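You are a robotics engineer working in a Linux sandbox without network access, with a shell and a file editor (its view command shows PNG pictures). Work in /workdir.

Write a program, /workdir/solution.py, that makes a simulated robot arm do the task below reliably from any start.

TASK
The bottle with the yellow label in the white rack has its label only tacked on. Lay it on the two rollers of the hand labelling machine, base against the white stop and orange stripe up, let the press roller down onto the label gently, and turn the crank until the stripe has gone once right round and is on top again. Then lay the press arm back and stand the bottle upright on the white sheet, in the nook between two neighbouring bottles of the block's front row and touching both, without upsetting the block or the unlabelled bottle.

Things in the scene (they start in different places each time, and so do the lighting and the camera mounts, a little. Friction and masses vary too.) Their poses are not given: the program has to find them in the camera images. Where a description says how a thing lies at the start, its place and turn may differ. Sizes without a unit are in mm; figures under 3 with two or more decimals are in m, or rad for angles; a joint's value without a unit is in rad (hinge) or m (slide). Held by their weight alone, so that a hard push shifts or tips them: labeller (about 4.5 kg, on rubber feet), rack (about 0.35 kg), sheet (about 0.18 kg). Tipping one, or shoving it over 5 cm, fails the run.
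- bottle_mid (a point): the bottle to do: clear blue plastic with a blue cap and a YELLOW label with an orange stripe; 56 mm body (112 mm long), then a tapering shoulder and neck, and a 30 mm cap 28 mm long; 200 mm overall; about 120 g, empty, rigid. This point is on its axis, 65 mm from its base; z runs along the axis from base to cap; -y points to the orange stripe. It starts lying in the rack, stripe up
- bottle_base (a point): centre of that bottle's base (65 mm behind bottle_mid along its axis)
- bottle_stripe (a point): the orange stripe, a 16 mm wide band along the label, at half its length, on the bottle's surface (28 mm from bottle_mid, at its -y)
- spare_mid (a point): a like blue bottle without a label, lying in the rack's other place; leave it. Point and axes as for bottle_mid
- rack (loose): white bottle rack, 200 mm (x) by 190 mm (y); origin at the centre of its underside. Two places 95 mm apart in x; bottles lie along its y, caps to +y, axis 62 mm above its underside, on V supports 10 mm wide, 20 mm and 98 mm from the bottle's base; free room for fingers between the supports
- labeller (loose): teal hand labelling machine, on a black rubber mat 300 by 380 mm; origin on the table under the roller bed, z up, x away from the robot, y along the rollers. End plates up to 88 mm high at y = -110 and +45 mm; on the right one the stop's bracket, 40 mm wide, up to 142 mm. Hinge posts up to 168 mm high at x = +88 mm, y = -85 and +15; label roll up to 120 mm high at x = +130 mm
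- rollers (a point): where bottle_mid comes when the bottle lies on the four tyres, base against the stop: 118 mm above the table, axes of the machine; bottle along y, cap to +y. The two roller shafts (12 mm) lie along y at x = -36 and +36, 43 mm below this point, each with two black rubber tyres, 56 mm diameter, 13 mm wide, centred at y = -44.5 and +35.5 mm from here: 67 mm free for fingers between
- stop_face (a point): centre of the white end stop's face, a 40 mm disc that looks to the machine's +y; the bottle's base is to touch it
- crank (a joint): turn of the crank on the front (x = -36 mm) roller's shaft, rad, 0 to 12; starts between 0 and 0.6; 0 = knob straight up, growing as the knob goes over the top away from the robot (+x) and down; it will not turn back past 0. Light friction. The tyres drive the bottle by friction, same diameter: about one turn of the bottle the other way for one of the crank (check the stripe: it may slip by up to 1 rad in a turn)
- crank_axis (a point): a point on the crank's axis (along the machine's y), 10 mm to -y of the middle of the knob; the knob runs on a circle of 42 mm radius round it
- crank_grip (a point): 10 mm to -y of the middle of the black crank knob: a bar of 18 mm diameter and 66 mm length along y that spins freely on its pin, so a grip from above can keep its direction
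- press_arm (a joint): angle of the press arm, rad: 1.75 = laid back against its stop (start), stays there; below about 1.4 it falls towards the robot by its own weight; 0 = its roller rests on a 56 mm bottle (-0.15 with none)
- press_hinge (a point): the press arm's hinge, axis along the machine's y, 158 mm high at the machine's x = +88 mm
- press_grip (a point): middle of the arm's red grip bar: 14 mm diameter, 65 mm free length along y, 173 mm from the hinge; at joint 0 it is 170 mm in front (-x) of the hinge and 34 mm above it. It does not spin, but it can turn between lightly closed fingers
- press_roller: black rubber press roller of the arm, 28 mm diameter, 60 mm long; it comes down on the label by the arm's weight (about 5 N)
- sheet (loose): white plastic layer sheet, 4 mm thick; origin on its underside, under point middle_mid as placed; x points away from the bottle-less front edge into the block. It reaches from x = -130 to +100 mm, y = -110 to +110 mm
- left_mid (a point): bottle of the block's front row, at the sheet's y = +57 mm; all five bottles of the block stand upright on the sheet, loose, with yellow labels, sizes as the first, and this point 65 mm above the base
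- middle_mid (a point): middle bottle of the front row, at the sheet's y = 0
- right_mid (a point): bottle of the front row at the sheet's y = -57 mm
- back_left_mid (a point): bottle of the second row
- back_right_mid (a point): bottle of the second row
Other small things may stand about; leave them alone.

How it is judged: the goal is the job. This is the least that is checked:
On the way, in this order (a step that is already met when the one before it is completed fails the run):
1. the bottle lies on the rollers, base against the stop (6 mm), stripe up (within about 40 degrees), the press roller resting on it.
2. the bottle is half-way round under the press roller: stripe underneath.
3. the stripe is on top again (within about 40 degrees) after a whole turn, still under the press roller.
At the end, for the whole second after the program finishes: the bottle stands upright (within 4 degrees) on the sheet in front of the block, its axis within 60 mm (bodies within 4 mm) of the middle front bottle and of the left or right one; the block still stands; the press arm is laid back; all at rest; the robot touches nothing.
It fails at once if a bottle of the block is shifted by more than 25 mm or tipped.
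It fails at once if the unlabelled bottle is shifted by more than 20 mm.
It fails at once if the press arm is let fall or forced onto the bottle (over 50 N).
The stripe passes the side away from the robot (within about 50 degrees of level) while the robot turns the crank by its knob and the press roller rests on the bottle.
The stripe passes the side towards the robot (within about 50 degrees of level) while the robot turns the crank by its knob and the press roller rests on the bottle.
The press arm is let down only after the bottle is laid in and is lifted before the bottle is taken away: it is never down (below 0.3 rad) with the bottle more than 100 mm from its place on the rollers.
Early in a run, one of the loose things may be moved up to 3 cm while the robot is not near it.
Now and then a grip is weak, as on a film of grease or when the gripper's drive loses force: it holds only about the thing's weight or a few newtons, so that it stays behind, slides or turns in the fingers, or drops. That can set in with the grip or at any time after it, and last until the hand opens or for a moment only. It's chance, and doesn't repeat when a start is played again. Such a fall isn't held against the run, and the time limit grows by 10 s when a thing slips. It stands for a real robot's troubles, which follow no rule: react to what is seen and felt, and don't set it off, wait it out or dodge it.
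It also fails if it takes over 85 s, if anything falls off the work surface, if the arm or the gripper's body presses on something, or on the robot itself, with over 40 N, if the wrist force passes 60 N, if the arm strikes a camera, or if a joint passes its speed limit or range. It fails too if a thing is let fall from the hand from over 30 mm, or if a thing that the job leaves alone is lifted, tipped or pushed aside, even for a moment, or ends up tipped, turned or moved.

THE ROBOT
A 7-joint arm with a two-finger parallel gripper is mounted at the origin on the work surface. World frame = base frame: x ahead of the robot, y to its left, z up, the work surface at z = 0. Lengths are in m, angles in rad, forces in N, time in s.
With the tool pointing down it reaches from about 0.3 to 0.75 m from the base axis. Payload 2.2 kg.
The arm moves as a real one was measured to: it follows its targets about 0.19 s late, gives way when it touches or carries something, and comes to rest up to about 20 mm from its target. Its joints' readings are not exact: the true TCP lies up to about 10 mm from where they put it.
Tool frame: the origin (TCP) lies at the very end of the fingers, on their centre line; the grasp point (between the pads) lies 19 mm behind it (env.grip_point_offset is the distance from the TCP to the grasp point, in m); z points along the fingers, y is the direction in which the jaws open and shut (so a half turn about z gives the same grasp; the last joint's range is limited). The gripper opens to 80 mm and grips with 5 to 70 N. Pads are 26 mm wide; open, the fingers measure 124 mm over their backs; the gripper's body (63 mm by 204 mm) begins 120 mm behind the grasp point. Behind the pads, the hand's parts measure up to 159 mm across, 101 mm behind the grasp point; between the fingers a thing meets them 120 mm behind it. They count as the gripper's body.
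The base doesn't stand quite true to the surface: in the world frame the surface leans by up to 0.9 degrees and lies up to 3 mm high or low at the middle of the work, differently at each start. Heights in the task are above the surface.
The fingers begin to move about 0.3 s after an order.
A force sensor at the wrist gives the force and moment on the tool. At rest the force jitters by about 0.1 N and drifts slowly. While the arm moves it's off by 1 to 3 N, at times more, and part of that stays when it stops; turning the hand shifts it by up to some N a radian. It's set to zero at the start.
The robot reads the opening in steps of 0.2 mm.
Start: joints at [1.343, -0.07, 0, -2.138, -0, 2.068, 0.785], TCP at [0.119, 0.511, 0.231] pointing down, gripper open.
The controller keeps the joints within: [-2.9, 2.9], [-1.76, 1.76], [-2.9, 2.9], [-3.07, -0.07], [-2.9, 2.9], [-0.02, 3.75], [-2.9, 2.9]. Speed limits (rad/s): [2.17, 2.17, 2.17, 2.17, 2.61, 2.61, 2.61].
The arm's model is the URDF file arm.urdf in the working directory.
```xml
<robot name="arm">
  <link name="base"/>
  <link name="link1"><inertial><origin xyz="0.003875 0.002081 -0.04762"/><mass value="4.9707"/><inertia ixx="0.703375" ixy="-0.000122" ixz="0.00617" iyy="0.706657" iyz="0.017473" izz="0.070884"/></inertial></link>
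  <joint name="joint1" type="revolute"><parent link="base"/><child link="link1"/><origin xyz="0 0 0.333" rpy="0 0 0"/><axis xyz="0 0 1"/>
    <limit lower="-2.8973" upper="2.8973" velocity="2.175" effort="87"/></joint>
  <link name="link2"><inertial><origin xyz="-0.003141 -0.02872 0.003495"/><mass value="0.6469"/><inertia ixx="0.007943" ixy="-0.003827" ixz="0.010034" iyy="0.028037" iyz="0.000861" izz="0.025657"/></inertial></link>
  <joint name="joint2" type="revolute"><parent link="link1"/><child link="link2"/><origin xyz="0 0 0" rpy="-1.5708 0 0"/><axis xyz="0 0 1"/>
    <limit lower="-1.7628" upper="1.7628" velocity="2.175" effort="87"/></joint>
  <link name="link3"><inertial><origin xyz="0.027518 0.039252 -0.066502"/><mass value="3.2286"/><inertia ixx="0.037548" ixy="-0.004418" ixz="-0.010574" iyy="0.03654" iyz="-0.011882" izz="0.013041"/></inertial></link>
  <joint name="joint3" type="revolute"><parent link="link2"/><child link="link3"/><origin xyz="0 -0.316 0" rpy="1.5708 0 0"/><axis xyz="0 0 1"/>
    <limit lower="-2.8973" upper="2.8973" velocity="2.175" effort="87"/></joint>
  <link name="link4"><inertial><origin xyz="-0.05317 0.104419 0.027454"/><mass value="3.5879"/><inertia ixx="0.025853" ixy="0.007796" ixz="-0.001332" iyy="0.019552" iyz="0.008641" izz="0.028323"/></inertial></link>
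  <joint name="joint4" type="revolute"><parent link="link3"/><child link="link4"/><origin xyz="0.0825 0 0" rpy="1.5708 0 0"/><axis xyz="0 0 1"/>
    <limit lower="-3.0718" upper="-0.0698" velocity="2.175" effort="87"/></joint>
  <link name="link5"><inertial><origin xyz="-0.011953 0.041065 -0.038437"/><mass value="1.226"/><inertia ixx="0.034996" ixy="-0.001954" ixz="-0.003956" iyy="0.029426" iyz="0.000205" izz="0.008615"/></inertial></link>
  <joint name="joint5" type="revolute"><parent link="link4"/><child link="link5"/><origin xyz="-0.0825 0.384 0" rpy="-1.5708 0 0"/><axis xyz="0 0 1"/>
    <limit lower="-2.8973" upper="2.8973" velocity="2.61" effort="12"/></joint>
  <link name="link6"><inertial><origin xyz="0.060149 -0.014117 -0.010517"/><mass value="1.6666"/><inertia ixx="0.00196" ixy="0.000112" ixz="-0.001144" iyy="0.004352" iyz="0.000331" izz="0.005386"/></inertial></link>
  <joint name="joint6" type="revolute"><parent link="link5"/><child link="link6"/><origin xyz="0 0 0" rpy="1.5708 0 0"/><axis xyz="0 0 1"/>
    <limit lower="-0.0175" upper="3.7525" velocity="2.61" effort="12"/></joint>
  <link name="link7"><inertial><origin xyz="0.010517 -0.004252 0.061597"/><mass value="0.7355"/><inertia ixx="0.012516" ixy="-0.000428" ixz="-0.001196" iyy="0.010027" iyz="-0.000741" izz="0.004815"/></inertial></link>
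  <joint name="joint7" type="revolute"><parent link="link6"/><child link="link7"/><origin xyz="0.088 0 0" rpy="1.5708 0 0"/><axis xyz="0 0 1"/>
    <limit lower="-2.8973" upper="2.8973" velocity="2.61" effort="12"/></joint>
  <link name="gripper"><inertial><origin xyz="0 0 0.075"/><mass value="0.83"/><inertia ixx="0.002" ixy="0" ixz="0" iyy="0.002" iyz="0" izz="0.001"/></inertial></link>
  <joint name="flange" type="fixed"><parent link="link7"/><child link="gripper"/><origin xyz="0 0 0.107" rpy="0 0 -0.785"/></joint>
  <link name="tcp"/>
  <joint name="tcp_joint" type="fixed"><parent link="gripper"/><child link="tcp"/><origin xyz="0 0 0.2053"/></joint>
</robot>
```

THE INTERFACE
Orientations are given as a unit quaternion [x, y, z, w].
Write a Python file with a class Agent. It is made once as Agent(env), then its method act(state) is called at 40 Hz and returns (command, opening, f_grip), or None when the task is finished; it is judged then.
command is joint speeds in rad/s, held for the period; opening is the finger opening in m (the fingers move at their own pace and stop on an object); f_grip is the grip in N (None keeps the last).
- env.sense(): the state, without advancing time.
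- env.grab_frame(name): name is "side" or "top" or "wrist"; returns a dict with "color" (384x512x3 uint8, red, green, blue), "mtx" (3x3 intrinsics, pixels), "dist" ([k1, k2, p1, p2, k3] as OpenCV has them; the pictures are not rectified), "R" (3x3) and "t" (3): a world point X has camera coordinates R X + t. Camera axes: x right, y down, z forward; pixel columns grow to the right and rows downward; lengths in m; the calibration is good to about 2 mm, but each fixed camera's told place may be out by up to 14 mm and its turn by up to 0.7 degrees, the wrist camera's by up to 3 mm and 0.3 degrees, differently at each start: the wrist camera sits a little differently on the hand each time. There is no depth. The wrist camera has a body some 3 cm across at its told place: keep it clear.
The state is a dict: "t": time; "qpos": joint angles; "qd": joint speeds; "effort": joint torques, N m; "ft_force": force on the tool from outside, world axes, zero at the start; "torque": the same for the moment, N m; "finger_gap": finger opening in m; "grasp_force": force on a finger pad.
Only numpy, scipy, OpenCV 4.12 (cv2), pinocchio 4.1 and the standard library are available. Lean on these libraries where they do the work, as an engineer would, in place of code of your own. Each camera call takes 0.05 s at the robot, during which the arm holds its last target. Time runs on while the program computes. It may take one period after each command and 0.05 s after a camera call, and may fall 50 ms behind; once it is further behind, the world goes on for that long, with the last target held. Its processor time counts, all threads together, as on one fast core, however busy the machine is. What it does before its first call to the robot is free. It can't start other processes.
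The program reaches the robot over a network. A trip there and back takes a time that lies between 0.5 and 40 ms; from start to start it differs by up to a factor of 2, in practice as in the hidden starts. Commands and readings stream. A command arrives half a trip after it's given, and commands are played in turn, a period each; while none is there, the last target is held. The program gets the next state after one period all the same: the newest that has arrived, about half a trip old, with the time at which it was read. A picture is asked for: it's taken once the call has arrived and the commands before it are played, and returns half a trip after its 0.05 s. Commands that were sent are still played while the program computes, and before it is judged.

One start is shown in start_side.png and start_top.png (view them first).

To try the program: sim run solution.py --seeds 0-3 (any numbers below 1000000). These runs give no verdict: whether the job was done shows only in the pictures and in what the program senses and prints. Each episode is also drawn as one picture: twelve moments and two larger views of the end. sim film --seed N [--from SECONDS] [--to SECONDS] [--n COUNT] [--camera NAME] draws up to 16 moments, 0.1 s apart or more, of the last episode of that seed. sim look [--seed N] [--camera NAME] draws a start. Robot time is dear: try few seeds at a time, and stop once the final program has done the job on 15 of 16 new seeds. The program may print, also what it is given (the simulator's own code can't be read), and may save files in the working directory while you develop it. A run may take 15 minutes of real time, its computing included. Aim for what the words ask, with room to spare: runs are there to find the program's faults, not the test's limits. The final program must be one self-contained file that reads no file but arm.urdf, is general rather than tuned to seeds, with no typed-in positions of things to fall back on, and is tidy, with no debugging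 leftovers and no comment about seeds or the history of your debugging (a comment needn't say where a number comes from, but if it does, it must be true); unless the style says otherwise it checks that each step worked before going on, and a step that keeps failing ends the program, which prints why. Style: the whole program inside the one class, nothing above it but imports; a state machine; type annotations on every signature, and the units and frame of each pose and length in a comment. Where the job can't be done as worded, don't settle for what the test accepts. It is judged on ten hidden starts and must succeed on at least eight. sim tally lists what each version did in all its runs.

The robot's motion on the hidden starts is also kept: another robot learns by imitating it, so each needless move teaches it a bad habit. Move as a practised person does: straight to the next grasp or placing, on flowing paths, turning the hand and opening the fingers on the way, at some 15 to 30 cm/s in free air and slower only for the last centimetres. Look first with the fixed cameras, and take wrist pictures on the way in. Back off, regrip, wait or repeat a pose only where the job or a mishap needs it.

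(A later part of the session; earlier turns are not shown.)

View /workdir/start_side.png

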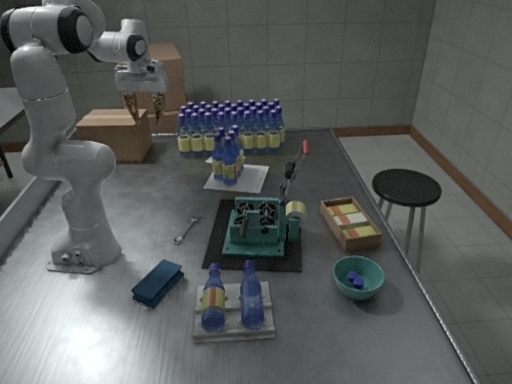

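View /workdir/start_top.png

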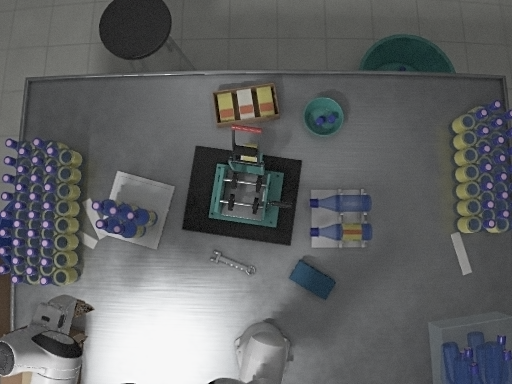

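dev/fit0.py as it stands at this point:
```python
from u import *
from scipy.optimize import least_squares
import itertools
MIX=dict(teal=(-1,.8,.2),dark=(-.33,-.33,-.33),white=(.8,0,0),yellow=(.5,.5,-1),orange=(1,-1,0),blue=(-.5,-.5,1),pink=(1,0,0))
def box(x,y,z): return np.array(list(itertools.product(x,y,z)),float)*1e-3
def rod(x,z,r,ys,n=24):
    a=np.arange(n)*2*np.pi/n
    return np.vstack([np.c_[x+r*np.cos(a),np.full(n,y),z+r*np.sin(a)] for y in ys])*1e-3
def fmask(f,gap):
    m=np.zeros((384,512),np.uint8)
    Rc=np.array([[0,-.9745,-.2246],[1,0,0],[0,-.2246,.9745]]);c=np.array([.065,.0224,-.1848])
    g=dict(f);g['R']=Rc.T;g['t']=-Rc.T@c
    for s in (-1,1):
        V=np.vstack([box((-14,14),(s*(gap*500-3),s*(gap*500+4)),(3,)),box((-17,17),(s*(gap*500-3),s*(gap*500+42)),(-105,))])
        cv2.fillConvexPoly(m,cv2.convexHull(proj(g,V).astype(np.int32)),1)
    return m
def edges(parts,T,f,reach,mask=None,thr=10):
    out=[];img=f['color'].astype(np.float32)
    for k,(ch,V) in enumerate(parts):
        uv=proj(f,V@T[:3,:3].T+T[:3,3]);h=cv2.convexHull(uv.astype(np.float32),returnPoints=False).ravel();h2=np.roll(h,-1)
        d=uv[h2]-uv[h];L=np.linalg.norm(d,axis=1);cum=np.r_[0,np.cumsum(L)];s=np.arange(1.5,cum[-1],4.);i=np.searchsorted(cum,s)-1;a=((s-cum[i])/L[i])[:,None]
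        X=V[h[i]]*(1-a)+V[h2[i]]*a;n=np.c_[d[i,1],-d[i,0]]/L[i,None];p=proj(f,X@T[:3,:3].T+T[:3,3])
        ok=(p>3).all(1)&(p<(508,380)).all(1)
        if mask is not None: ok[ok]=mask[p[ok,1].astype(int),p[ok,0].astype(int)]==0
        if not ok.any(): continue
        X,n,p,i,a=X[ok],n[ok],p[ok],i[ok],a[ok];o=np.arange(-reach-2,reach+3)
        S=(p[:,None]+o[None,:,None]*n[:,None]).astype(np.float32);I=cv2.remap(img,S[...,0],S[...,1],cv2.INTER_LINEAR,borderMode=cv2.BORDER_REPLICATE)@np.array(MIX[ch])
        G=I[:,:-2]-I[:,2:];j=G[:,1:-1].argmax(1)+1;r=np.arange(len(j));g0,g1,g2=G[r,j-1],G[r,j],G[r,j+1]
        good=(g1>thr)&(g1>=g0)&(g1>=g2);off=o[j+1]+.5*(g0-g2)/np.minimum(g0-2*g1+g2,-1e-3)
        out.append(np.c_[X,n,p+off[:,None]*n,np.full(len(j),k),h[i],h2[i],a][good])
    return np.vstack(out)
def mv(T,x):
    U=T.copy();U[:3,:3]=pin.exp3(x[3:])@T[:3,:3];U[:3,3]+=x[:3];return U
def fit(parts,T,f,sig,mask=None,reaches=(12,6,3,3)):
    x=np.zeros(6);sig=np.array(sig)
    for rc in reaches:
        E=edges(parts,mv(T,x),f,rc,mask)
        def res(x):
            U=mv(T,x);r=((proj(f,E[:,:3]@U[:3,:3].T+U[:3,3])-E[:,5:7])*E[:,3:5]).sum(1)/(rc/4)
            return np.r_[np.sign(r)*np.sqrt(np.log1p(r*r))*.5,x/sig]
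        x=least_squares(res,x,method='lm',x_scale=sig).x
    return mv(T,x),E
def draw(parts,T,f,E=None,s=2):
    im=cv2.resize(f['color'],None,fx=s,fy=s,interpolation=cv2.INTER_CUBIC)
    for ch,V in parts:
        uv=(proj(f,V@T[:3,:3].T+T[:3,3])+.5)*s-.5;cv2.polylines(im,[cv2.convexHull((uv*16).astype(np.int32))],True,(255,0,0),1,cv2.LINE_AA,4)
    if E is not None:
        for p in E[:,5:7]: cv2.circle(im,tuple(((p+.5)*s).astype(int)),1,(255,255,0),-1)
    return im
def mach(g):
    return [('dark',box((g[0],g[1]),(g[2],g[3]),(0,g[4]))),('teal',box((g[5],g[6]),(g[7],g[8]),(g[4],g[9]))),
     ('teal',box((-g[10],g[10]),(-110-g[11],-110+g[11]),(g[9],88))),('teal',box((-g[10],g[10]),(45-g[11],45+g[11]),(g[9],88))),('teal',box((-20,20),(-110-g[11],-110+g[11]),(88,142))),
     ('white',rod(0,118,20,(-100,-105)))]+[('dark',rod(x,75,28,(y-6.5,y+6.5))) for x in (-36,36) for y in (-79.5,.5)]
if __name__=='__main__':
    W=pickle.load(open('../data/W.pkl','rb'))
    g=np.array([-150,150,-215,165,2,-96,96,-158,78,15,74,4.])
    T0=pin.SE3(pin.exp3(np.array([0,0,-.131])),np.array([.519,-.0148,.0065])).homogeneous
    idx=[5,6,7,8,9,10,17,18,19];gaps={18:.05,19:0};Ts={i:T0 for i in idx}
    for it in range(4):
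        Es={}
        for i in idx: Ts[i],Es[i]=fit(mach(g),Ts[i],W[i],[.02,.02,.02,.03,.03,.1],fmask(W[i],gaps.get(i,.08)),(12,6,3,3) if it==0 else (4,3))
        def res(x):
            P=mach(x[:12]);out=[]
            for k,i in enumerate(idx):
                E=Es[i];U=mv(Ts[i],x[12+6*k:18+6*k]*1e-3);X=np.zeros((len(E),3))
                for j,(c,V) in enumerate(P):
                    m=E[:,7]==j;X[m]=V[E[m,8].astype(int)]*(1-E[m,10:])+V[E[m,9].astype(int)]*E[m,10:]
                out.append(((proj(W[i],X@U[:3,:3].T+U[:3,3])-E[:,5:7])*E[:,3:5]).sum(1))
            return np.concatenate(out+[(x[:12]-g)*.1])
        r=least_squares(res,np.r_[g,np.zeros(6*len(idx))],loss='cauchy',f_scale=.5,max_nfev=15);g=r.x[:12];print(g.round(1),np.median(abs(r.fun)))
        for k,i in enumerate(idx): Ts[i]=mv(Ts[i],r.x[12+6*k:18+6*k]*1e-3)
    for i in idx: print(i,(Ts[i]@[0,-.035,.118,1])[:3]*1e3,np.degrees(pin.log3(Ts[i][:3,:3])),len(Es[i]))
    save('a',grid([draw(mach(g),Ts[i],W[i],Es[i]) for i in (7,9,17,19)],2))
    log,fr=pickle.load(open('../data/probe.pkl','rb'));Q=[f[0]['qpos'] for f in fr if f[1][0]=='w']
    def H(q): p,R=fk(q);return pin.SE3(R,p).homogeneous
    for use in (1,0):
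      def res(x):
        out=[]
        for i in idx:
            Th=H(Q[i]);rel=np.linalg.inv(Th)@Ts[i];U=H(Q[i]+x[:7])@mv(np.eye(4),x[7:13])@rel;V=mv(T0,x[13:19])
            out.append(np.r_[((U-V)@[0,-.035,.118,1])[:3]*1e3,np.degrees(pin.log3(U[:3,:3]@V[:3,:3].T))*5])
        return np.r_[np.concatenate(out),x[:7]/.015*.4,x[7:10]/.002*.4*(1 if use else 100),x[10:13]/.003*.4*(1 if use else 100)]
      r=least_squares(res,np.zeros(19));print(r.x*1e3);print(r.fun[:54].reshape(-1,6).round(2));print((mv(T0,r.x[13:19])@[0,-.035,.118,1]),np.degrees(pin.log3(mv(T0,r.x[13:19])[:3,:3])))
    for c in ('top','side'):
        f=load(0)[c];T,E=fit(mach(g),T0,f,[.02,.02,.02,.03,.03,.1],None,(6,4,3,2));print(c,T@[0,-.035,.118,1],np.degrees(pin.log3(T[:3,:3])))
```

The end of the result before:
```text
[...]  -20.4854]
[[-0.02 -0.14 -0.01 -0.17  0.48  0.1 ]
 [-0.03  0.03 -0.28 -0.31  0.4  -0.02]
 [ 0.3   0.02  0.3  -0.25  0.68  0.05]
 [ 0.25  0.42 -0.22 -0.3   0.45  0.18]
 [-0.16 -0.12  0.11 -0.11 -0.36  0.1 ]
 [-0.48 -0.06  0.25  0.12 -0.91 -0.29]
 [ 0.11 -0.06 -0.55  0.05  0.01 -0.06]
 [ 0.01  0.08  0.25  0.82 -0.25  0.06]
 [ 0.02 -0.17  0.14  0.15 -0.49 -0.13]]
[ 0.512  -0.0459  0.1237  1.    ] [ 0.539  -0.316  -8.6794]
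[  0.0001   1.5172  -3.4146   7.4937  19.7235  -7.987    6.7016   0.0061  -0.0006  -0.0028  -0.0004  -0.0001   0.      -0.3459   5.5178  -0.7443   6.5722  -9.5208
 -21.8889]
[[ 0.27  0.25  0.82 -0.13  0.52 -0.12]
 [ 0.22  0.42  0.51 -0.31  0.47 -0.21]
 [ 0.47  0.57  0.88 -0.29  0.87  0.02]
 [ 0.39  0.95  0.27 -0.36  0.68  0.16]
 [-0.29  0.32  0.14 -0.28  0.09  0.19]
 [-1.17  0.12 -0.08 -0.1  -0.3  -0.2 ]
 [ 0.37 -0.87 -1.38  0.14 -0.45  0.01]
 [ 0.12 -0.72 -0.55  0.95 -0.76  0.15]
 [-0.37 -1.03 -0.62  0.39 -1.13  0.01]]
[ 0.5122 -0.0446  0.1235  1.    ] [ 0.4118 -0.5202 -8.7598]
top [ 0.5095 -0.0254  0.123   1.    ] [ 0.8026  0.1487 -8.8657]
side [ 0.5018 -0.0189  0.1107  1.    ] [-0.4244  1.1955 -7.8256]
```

```bash
cd /workdir/dev; cat > fit1.py <<'E'
from fit0 import *
MIX['brown']=(1,0,-1)
W=pickle.load(open('../data/W.pkl','rb'))
log,fr=pickle.load(open('../data/probe.pkl','rb'))
g=np.array([-150.7,149.9,-215.8,165.8,2.9,-95.9,94.3,-157.2,78.,15.7,74.3,3.8])
T0=pin.SE3(pin.exp3(np.array([0,0,-.15])),np.array([.515,-.0,.0065])).homogeneous
for f in [load(0)['top']]+[f[2] for f in fr if f[1]=='top']:
    T,E=fit(mach(g),T0,f,[.02,.02,.02,.03,.03,.1],None,(8,4,3,2));print(T@[0,-.035,.118,1],np.degrees(pin.log3(T[:3,:3])))
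def calib(model,g,F,Ts,masks,sig,n=4,w=.1,pw=None):
    m=len(g)
    for it in range(n):
        Es=[]
        for i,f in enumerate(F): Ts[i],E=fit(model(g),Ts[i],f,sig,masks[i],(12,6,3,3) if it==0 else (4,3));Es.append(E)
        def res(x):
            P=model(x[:m]);out=[]
            for k,f in enumerate(F):
                E=Es[k];U=mv(Ts[k],x[m+6*k:m+6+6*k]*1e-3);X=np.zeros((len(E),3))
                for j,(c,V) in enumerate(P):
                    a=E[:,7]==j;X[a]=V[E[a,8].astype(int)]*(1-E[a,10:])+V[E[a,9].astype(int)]*E[a,10:]
                out.append(((proj(f,X@U[:3,:3].T+U[:3,3])-E[:,5:7])*E[:,3:5]).sum(1))
                if pw: out.append(np.r_[U[:3,3],pin.log3(U[:3,:3])]/sig*.1)
            return np.concatenate(out+[(x[:m]-g)*w])
        r=least_squares(res,np.r_[g,np.zeros(6*len(F))],loss='cauchy',f_scale=.5,max_nfev=15);g=r.x[:m];print(g.round(2),np.median(abs(r.fun)))
        for k in range(len(F)): Ts[k]=mv(Ts[k],r.x[m+6*k:m+6+6*k]*1e-3)
    return g,Es
def bot(g):
    return [('yellow',rod(0,0,g[0],(-g[1],g[2]))),('orange',box((-g[3],g[3]),(-g[1],g[2]),(g[4],))),
    ('blue',np.vstack([rod(0,0,g[5],(-65,)),rod(0,0,28,(g[6],47)),rod(0,0,g[7],(107,)),rod(0,0,15,(135,))])),('blue',rod(0,0,15,(107,135))),('pink',rod(0,0,g[8],(g[9],)))]
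idx=[11,12,13,14,15,16,17];T0=pin.SE3(pin.exp3(np.array([0,0,.187])),np.array([.4586,-.45,.063])).homogeneous
Ts=[T0]*len(idx);F=[W[i] for i in idx]
gb,Es=calib(bot,np.array([28.4,30,30,8,28,25,-60,16,9.5,135.]),F,Ts,[fmask(f,.08) for f in F],[.02,.02,.02,.03,.1,.1])
for T in Ts: print(T[:3,3]*1e3,np.degrees(pin.log3(T[:3,:3])))
ims=[draw(bot(gb),Ts[i],F[i],Es[i]) for i in (0,2,4,5)]
# fingers
def fing(g):
    return [('brown',np.array([(sx*w,s*y,z) for sx in (-1,1) for w,y,z in ((g[0],40.26+g[1],g[2]),(g[3],40.26+g[1],-70),(g[3],40.26+g[4],-70),(g[0],40.26+g[5],g[2]))])*1e-3+(g[6]*1e-3,g[7]*1e-3,0)) for s in (-1,1)]
F=[]
for i in range(24):
    d=load(i);p,R=fk(d['s']['qpos']);f=dict(d['wrist']);f['t']=f['t']+f['R']@p;f['R']=f['R']@R;F.append(f)
m=np.zeros((384,512),np.uint8);m[300:]=1
Ts=[np.eye(4)]*24
gf,Es=calib(fing,np.array([12,0,0,13,30,1.,0,0]),F,Ts,[m]*24,np.array([.002,.002,.002,.002,.002,.002]),n=3,pw=1)
print(np.array([np.r_[T[:3,3]*1e3,len(E)] for T,E in zip(Ts,Es)]).round(1))
ims+=[draw(fing(gf),Ts[i],F[i],Es[i]) for i in (0,1)]
save('a',grid(ims,2),.8)
E
python3 fit1.py
```

View /workdir/pics/a.png

```text
[ 0.5096 -0.0254  0.123   1.    ] [ 0.8091  0.1591 -8.8647]
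[ 0.5125 -0.0421  0.1251  1.    ] [ 0.4124  0.2458 -8.89  ]
[ 0.5122 -0.0424  0.1232  1.    ] [ 0.7716  0.1494 -8.8797]
[ 28.    29.36  31.81   7.55  28.82  25.51 -59.69  16.     9.44 136.77] 0.2589597106448446
[ 28.03  29.29  31.96   7.59  28.7   25.99 -60.53  16.     9.76 136.63] 0.2682716942547868
[ 28.02  29.25  32.     7.59  28.67  25.97 -60.83  16.    10.12 136.2 ] 0.25147423579436806
[ 28.02  29.27  31.99   7.59  28.61  26.03 -60.64  16.    11.34 135.29] 0.23870049640063937
[ 455.1706 -451.803    58.3839] [ 0.7153  0.231  11.3108]
[ 455.258  -451.7566   58.6612] [ 0.5683  0.2554 11.367 ]
[ 456.3249 -450.9157   60.8258] [ 0.3187  0.2625 11.4789]
[ 457.8632 -450.2316   59.8564] [ 1.3007  0.1035 11.6213]
[ 462.1667 -452.2289   58.6694] [ 0.8992  0.25   11.9062]
[ 466.5162 -459.9591   57.5943] [-0.165   0.9301 11.9579]
[ 476.0116 -443.8436   84.3511] [-3.7133  6.0518 11.9227]
[13.13 -0.18 -1.32 12.97 30.45 -0.52 -0.14  0.01] 0.24769267192811154
[13.07 -1.12 -4.13 12.3  29.88 -0.45  0.63  0.11] 0.22647978973839988
[12.18 -1.55 -8.16 11.83 29.98  1.46  1.21  0.21] 0.21819002926027653
[[ -1.3   0.9  -0.1  73. ]
 [ -0.7  -1.9  -0.1  48. ]
 [ -2.5  -0.6   5.6  93. ]
 [  0.9   0.9  -1.9 104. ]
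 [  1.5  -0.3   0.5  28. ]
 [  3.2   0.5  -1.4  73. ]
 [  0.2   0.6  -0.2  19. ]
 [  0.6   0.1  -1.2  93. ]
 [  0.1   0.1  -2.   82. ]
 [  1.    1.1  -2.6  72. ]
 [ -1.2  -1.7   2.4  68. ]
 [ -0.8   0.2  -2.7  37. ]
 [  1.1  -0.2  -0.3  82. ]
 [  0.2   1.5   0.9  83. ]
 [ -0.9   0.6   1.4  69. ]
 [  1.4  -2.   -2.3  36. ]
 [ -0.9  -0.1  -0.6  50. ]
 [  1.5  -0.3   0.7  67. ]
 [ -1.1   0.5  -1.8  45. ]
 [  0.   -1.    0.9  71. ]
 [  0.7  -0.    0.6  40. ]
 [  1.3   0.6   0.7  92. ]
 [ -1.4  -0.7   6.1  91. ]
 [ -0.8   0.7  -0.4  91. ]]
```

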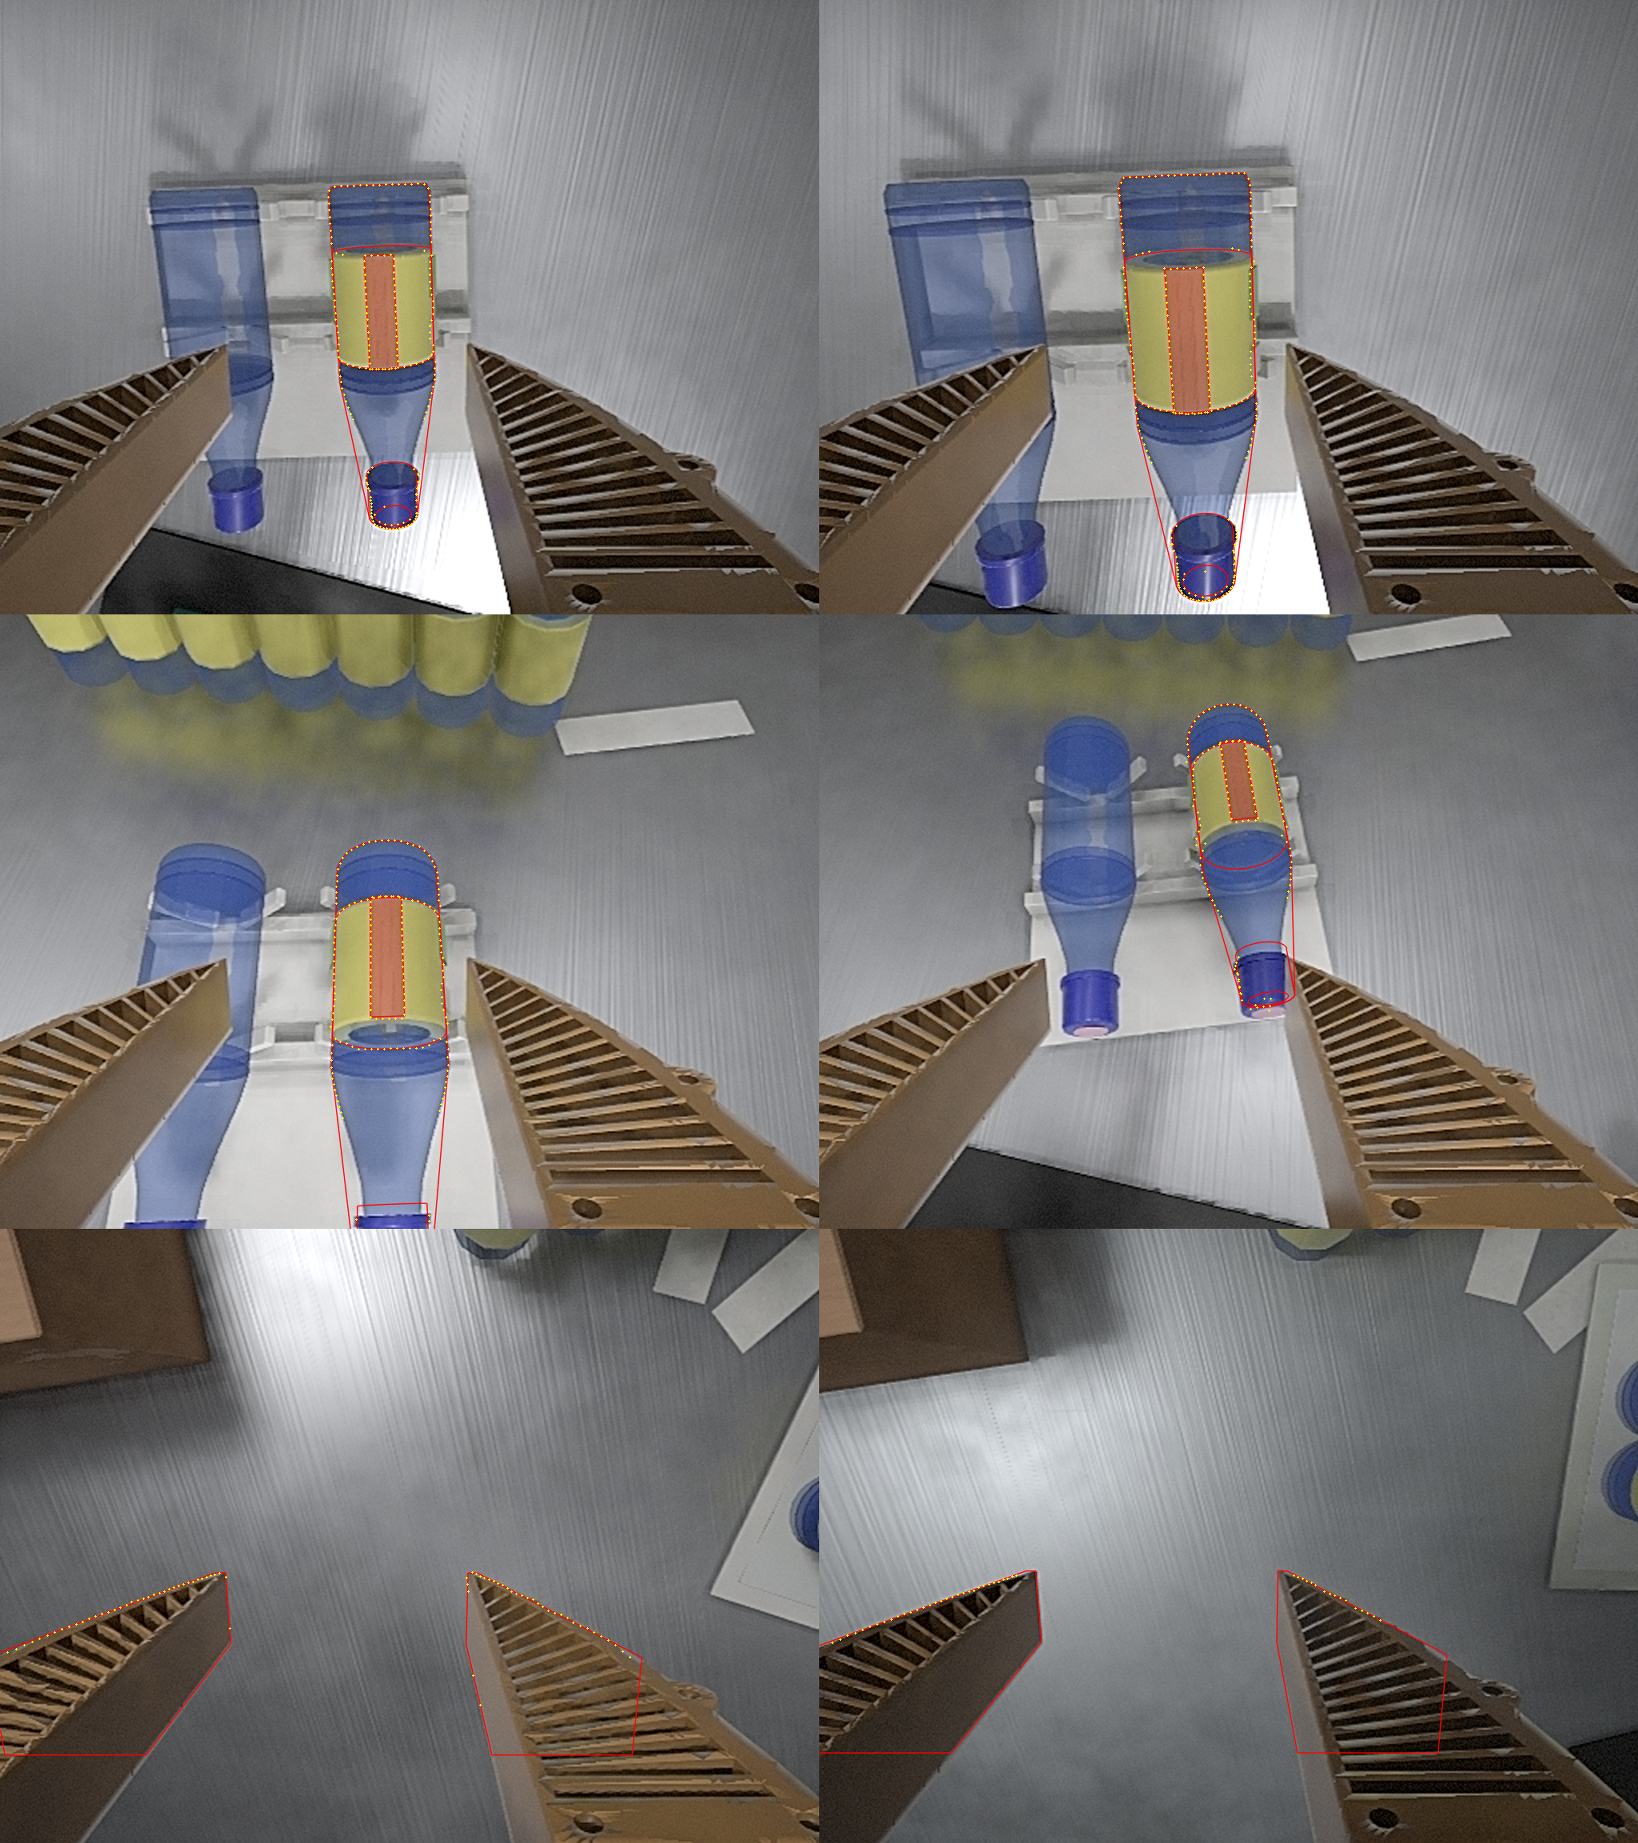

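```bash
cd /workdir/dev; python3 - <<'E'
s=open('fit1.py').read()
s=s[:s.index('def bot(g)')]+'''
def bot(g):
    return [('yellow',rod(0,0,g[0],(-g[1],g[2]))),('orange',box((-g[3],g[3]),(-g[1],g[2]),(g[4],))),
    ('blue',np.vstack([rod(0,0,g[5],(-65,)),rod(0,0,g[8],(g[6],47))])),('blue',np.vstack([rod(0,0,g[7],(g[9],)),rod(0,0,15,(135,))]))]
idx=[11,12,13,14,15,16];T0=pin.SE3(pin.exp3(np.array([0,0,.2])),np.array([.456,-.451,.059])).homogeneous
Ts=[T0]*4+[mv(T0,np.array([.006,0,0,0,0,0]))]*2;F=[W[i] for i in idx]
gb,Es=calib(bot,np.array([28.4,30,31,7.6,28,26,-60,16,28,107.]),F,Ts,[fmask(f,.08) for f in F],[.005,.005,.005,.02,.05,.05],w=.3)
for T in Ts: print(T[:3,3]*1e3,np.degrees(pin.log3(T[:3,:3])))
ims=[draw(bot(gb),Ts[i],F[i],Es[i]) for i in (2,5)]
def disc(x,y,r,zs): v=rod(x,y,r,zs);return v[:,[0,2,1]]
def blk(g):
    C=[(0,57),(g[1],g[2]),(0,-57),(g[3],g[4]),(g[5],g[6])]
    return [('pink',disc(x,y,g[0],(204,))) for x,y in C]+[('white',box((g[7],g[8]),(-g[9],g[10]),(4,)))]
idx=[1,2,3,4];F=[W[i] for i in idx];T0=pin.SE3(pin.exp3(np.array([0,0,np.radians(147)])),np.array([.473,.431,.0])).homogeneous
gk=np.array([10,0,0,49.4,28.5,49.4,-28.5,-130,100,110,110.]);Ts=[]
for f in F:
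    best=max(((len(edges(blk(gk)[:5],mv(T0,np.array([a,b,0,0,0,0])),f,2,fmask(f,.08),40)),a,b) for a in np.arange(-.03,.03,.003) for b in np.arange(-.03,.03,.003)));print(best)
    Ts.append(fit(blk(gk)[:5],mv(T0,np.array([*best[1:],0,0,0,0])),f,[.01,.01,.01,.003,.003,.05],fmask(f,.08),(6,4,3))[0])
gk,Es=calib(blk,gk,F,Ts,[fmask(f,.08) for f in F],[.005,.005,.005,.02,.02,.05],w=.3)
for T in Ts: print((T@[0,0,.204,1])*1e3,np.degrees(pin.log3(T[:3,:3]@T0[:3,:3].T)))
ims+=[draw(blk(gk),Ts[i],F[i],Es[i]) for i in (1,2)]
MIX['brown']=(.3,0,-1)
def fing(g):
    return [('brown',np.array([(sx*w,s*y,z) for sx in (-1,1) for w,y,z in ((g[0],40.26+g[1],g[2]),(g[3],40.26+g[1],-70),(g[3],40.26+g[4],-70),(g[0],40.26+g[5],g[2]))])*1e-3+(g[6]*1e-3,g[7]*1e-3,0)) for s in (-1,1)]
F=[]
for i in range(24):
    d=load(i);p,R=fk(d['s']['qpos']);f=dict(d['wrist']);f['t']=f['t']+f['R']@p;f['R']=f['R']@R;F.append(f)
m=np.zeros((384,512),np.uint8);m[310:]=1;m[:,400:]=1;m[:,:40]=1
Ts=[np.eye(4)]*24
gf,Es=calib(fing,np.array([12.5,0,0,13,30,1.,0,0]),F,Ts,[m]*24,np.array([.002,.002,.002,.002,.002,.002]),n=3,pw=1,w=.5)
A=np.array([np.r_[T[:3,3]*1e3,len(E)] for T,E in zip(Ts,Es)]);print(A.round(1).T,A.mean(0),A.std(0))
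ims+=[draw(fing(gf),Ts[i],F[i],Es[i]) for i in (0,1)]
save('a',grid(ims,2),.8)
'''
open('fit1.py','w').write(s)
E
sed -i 's/    return np.vstack(out)$/    return np.vstack(out) if out else np.zeros((0,11))/' fit0.py; python3 fit1.py
```

View /workdir/pics/a.png

```text
[ 0.5096 -0.0254  0.123   1.    ] [ 0.8091  0.1591 -8.8647]
[ 0.5125 -0.0421  0.1251  1.    ] [ 0.4124  0.2458 -8.89  ]
[ 0.5122 -0.0424  0.1232  1.    ] [ 0.7716  0.1494 -8.8797]
[ 27.84  29.91  31.1    7.52  28.51  25.8  -60.27  15.65  27.81 108.  ] 0.1849133694460286
[ 27.72  30.18  30.78   7.5   28.22  25.81 -59.99  15.59  27.73 108.37] 0.17551387537184857
[ 27.71  30.26  30.71   7.5   28.18  25.79 -60.2   15.53  27.74 108.35] 0.16807373043567278
[ 27.72  30.26  30.71   7.5   28.18  25.83 -60.09  15.55  27.74 108.36] 0.16859795120283969
[ 454.9616 -452.0648   62.0826] [-0.8059  0.2138 11.2785]
[ 455.0633 -451.8843   62.0435] [-0.8149  0.1971 11.3315]
[ 456.1232 -450.6649   62.8936] [-0.7949  0.2104 11.416 ]
[ 457.5546 -449.6569   63.5168] [ 2.1413  0.3507 11.7463]
[ 461.4663 -449.4724   62.5856] [ 0.2581  0.2654 11.8949]
[ 465.9027 -451.731    65.3573] [-0.0053  0.561  11.8744]
(53, np.float64(-6.938893903907228e-18), np.float64(-0.006000000000000005))
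(58, np.float64(-6.938893903907228e-18), np.float64(-0.006000000000000005))
(59, np.float64(-0.003000000000000006), np.float64(-0.006000000000000005))
(47, np.float64(-0.003000000000000006), np.float64(-0.006000000000000005))
[   9.06    0.05   -0.04   49.98   28.53   49.99  -28.49 -128.86   99.9   108.62  109.85] 0.1274748208825336
[   9.07    0.06   -0.03   49.94   28.54   49.99  -28.46 -128.86  100.02  108.88  109.62] 0.10581576108205687
[   9.08    0.06   -0.03   49.91   28.54   49.98  -28.46 -128.75   99.96  109.07  109.44] 0.10509074654982271
[   9.08    0.06   -0.02   49.9    28.55   49.97  -28.44 -128.88   99.95  109.1   109.42] 0.10406132342864706
[ 471.8151  421.8055  217.3777 1000.    ] [ 0.1136 -1.2643  1.3062]
[ 471.6889  421.7379  216.5855 1000.    ] [ 0.0348 -1.2448  1.3745]
[ 470.967   421.3224  214.2446 1000.    ] [-0.1958 -1.3885  1.4417]
[ 469.8396  420.8696  211.7035 1000.    ] [-0.4831 -1.4757  1.212 ]
[11.74 -0.94 -6.44 12.44 29.99  1.19  0.08  0.  ] 0.3459137925202882
[11.7  -1.04 -6.68 12.35 29.84  1.34  0.18  0.02] 0.29694858728878587
[11.67 -1.11 -6.86 12.29 29.78  1.3   0.28  0.04] 0.2989171161114541
[[ -0.1  -0.2  -1.2   0.7   1.4   2.6  -0.4   0.   -0.1   1.5  -0.7  -1.3   1.9   0.6  -0.1   1.2  -0.5   2.6  -0.3   0.7   0.7   1.6   0.    0.1]
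 [  1.4  -1.6   0.4   0.    0.1   0.8   1.6  -0.6  -0.9   1.5  -1.8   1.1  -0.3   1.7   0.5  -2.8  -0.4  -0.2   1.1  -1.4   0.1   0.3   0.6   0.4]
 [ -1.4   0.7  -0.2  -0.7   4.5   2.6   5.8   1.6   1.8  -0.1   3.5   3.    0.    0.7   0.5   0.1   0.2  -0.9  -1.5   2.1   0.7   0.9   2.6  -0.6]
 [100.  102.  112.  116.  115.  116.  104.  114.  116.  103.  107.  114.  119.  115.  117.  117.  118.  108.  109.  115.  116.  118.  117.  118. ]] [  0.441    0.0677   1.0895 112.75  ] [1.048  1.1242 1.8283 5.6143]
```

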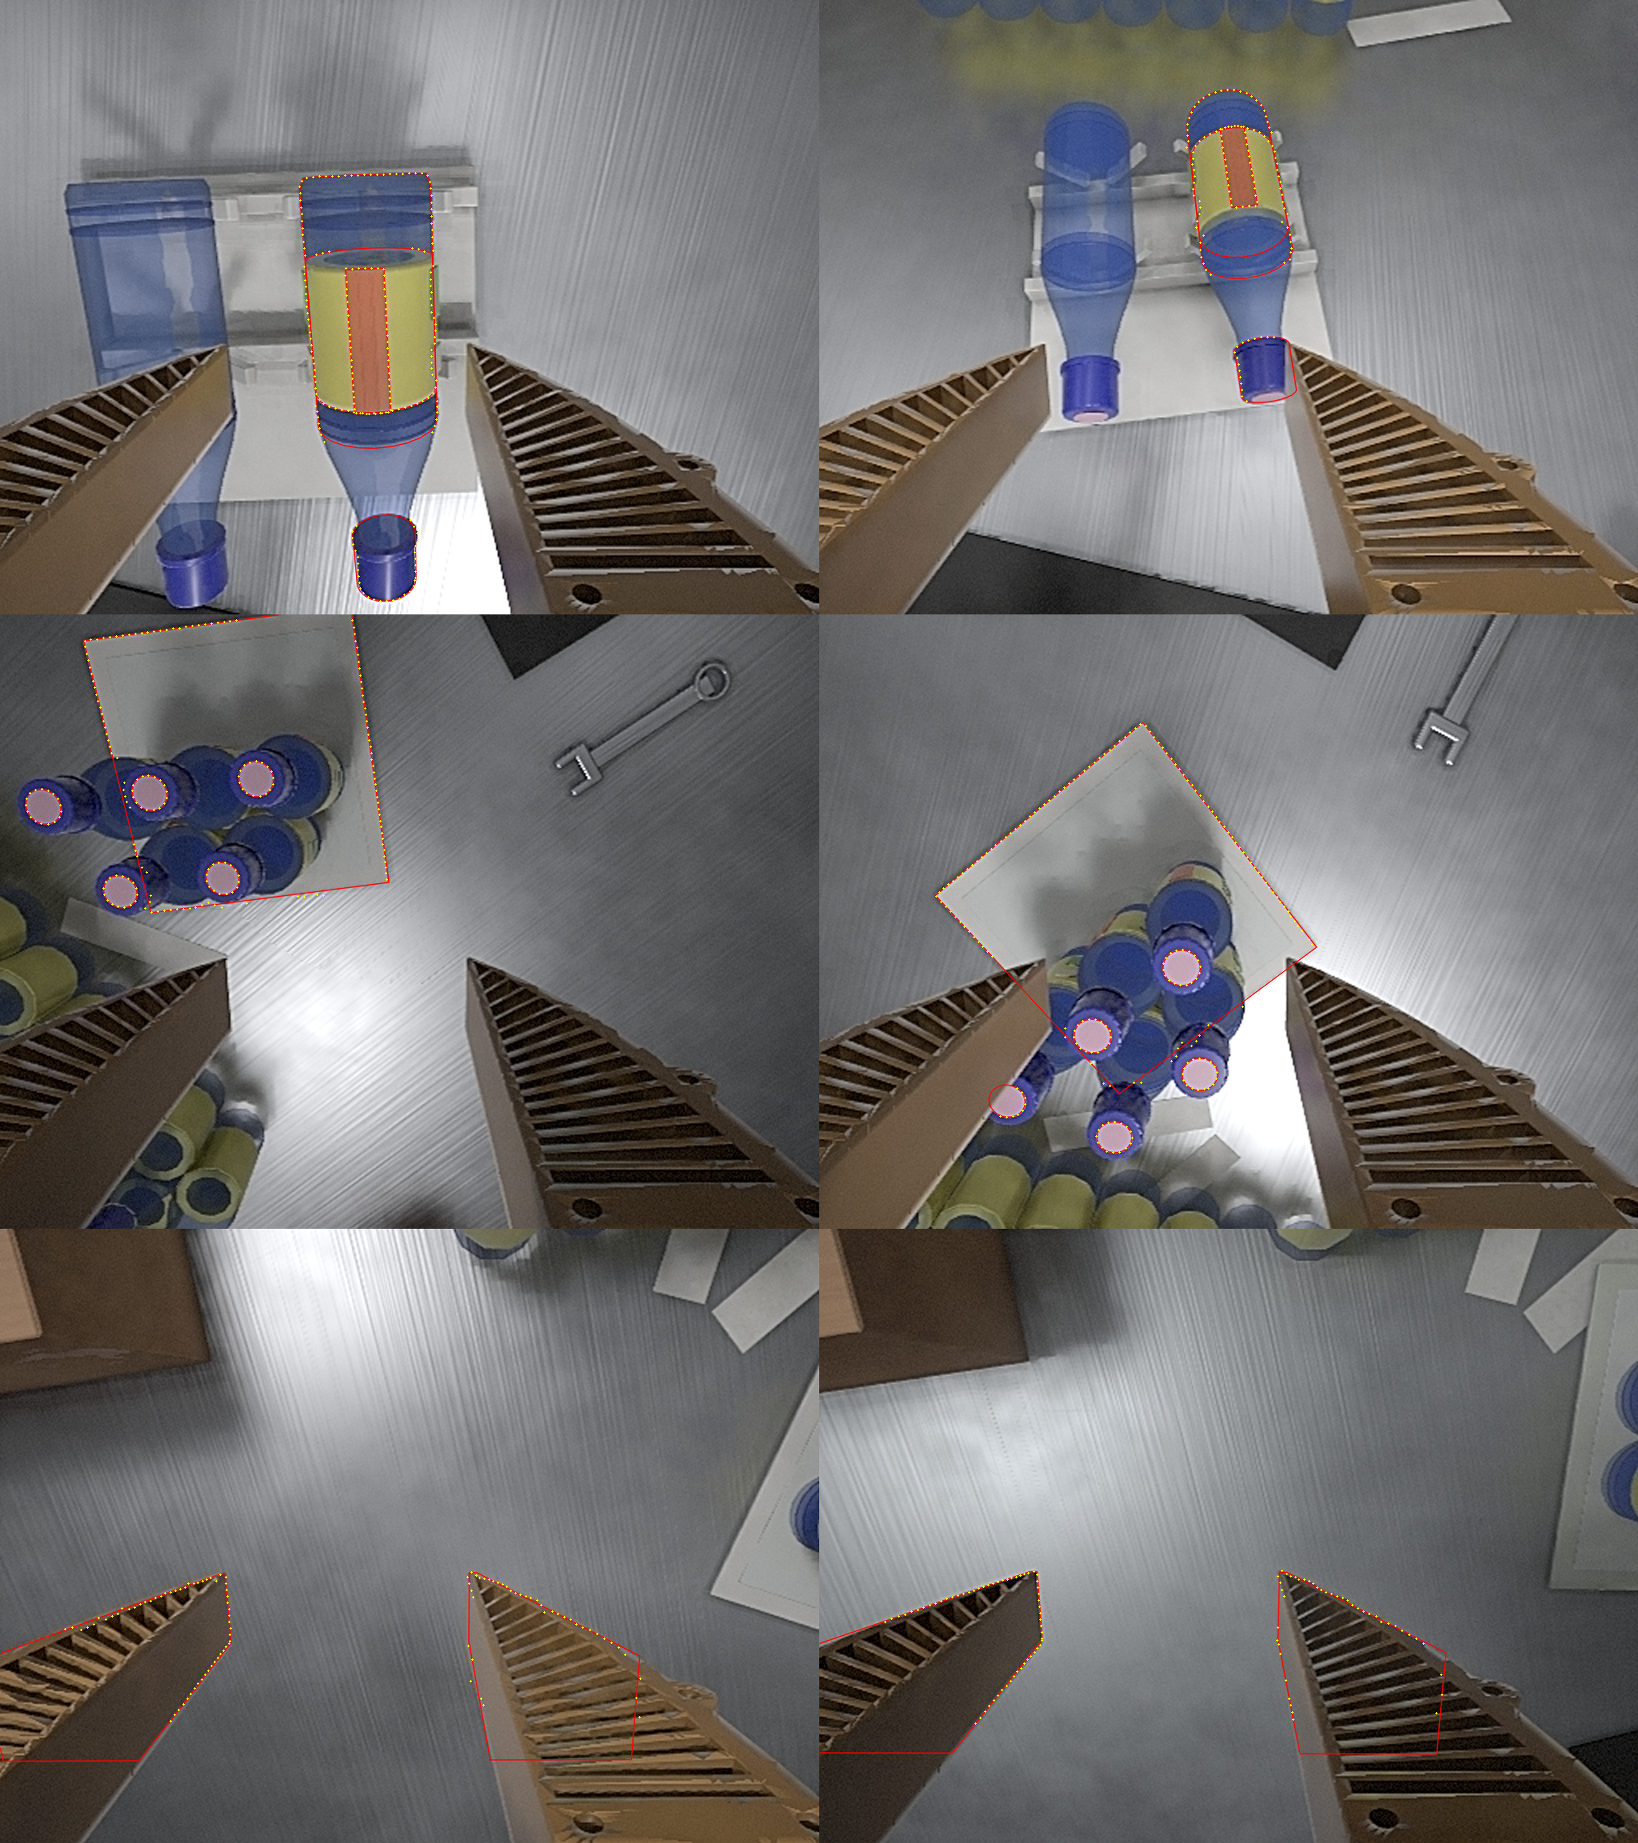

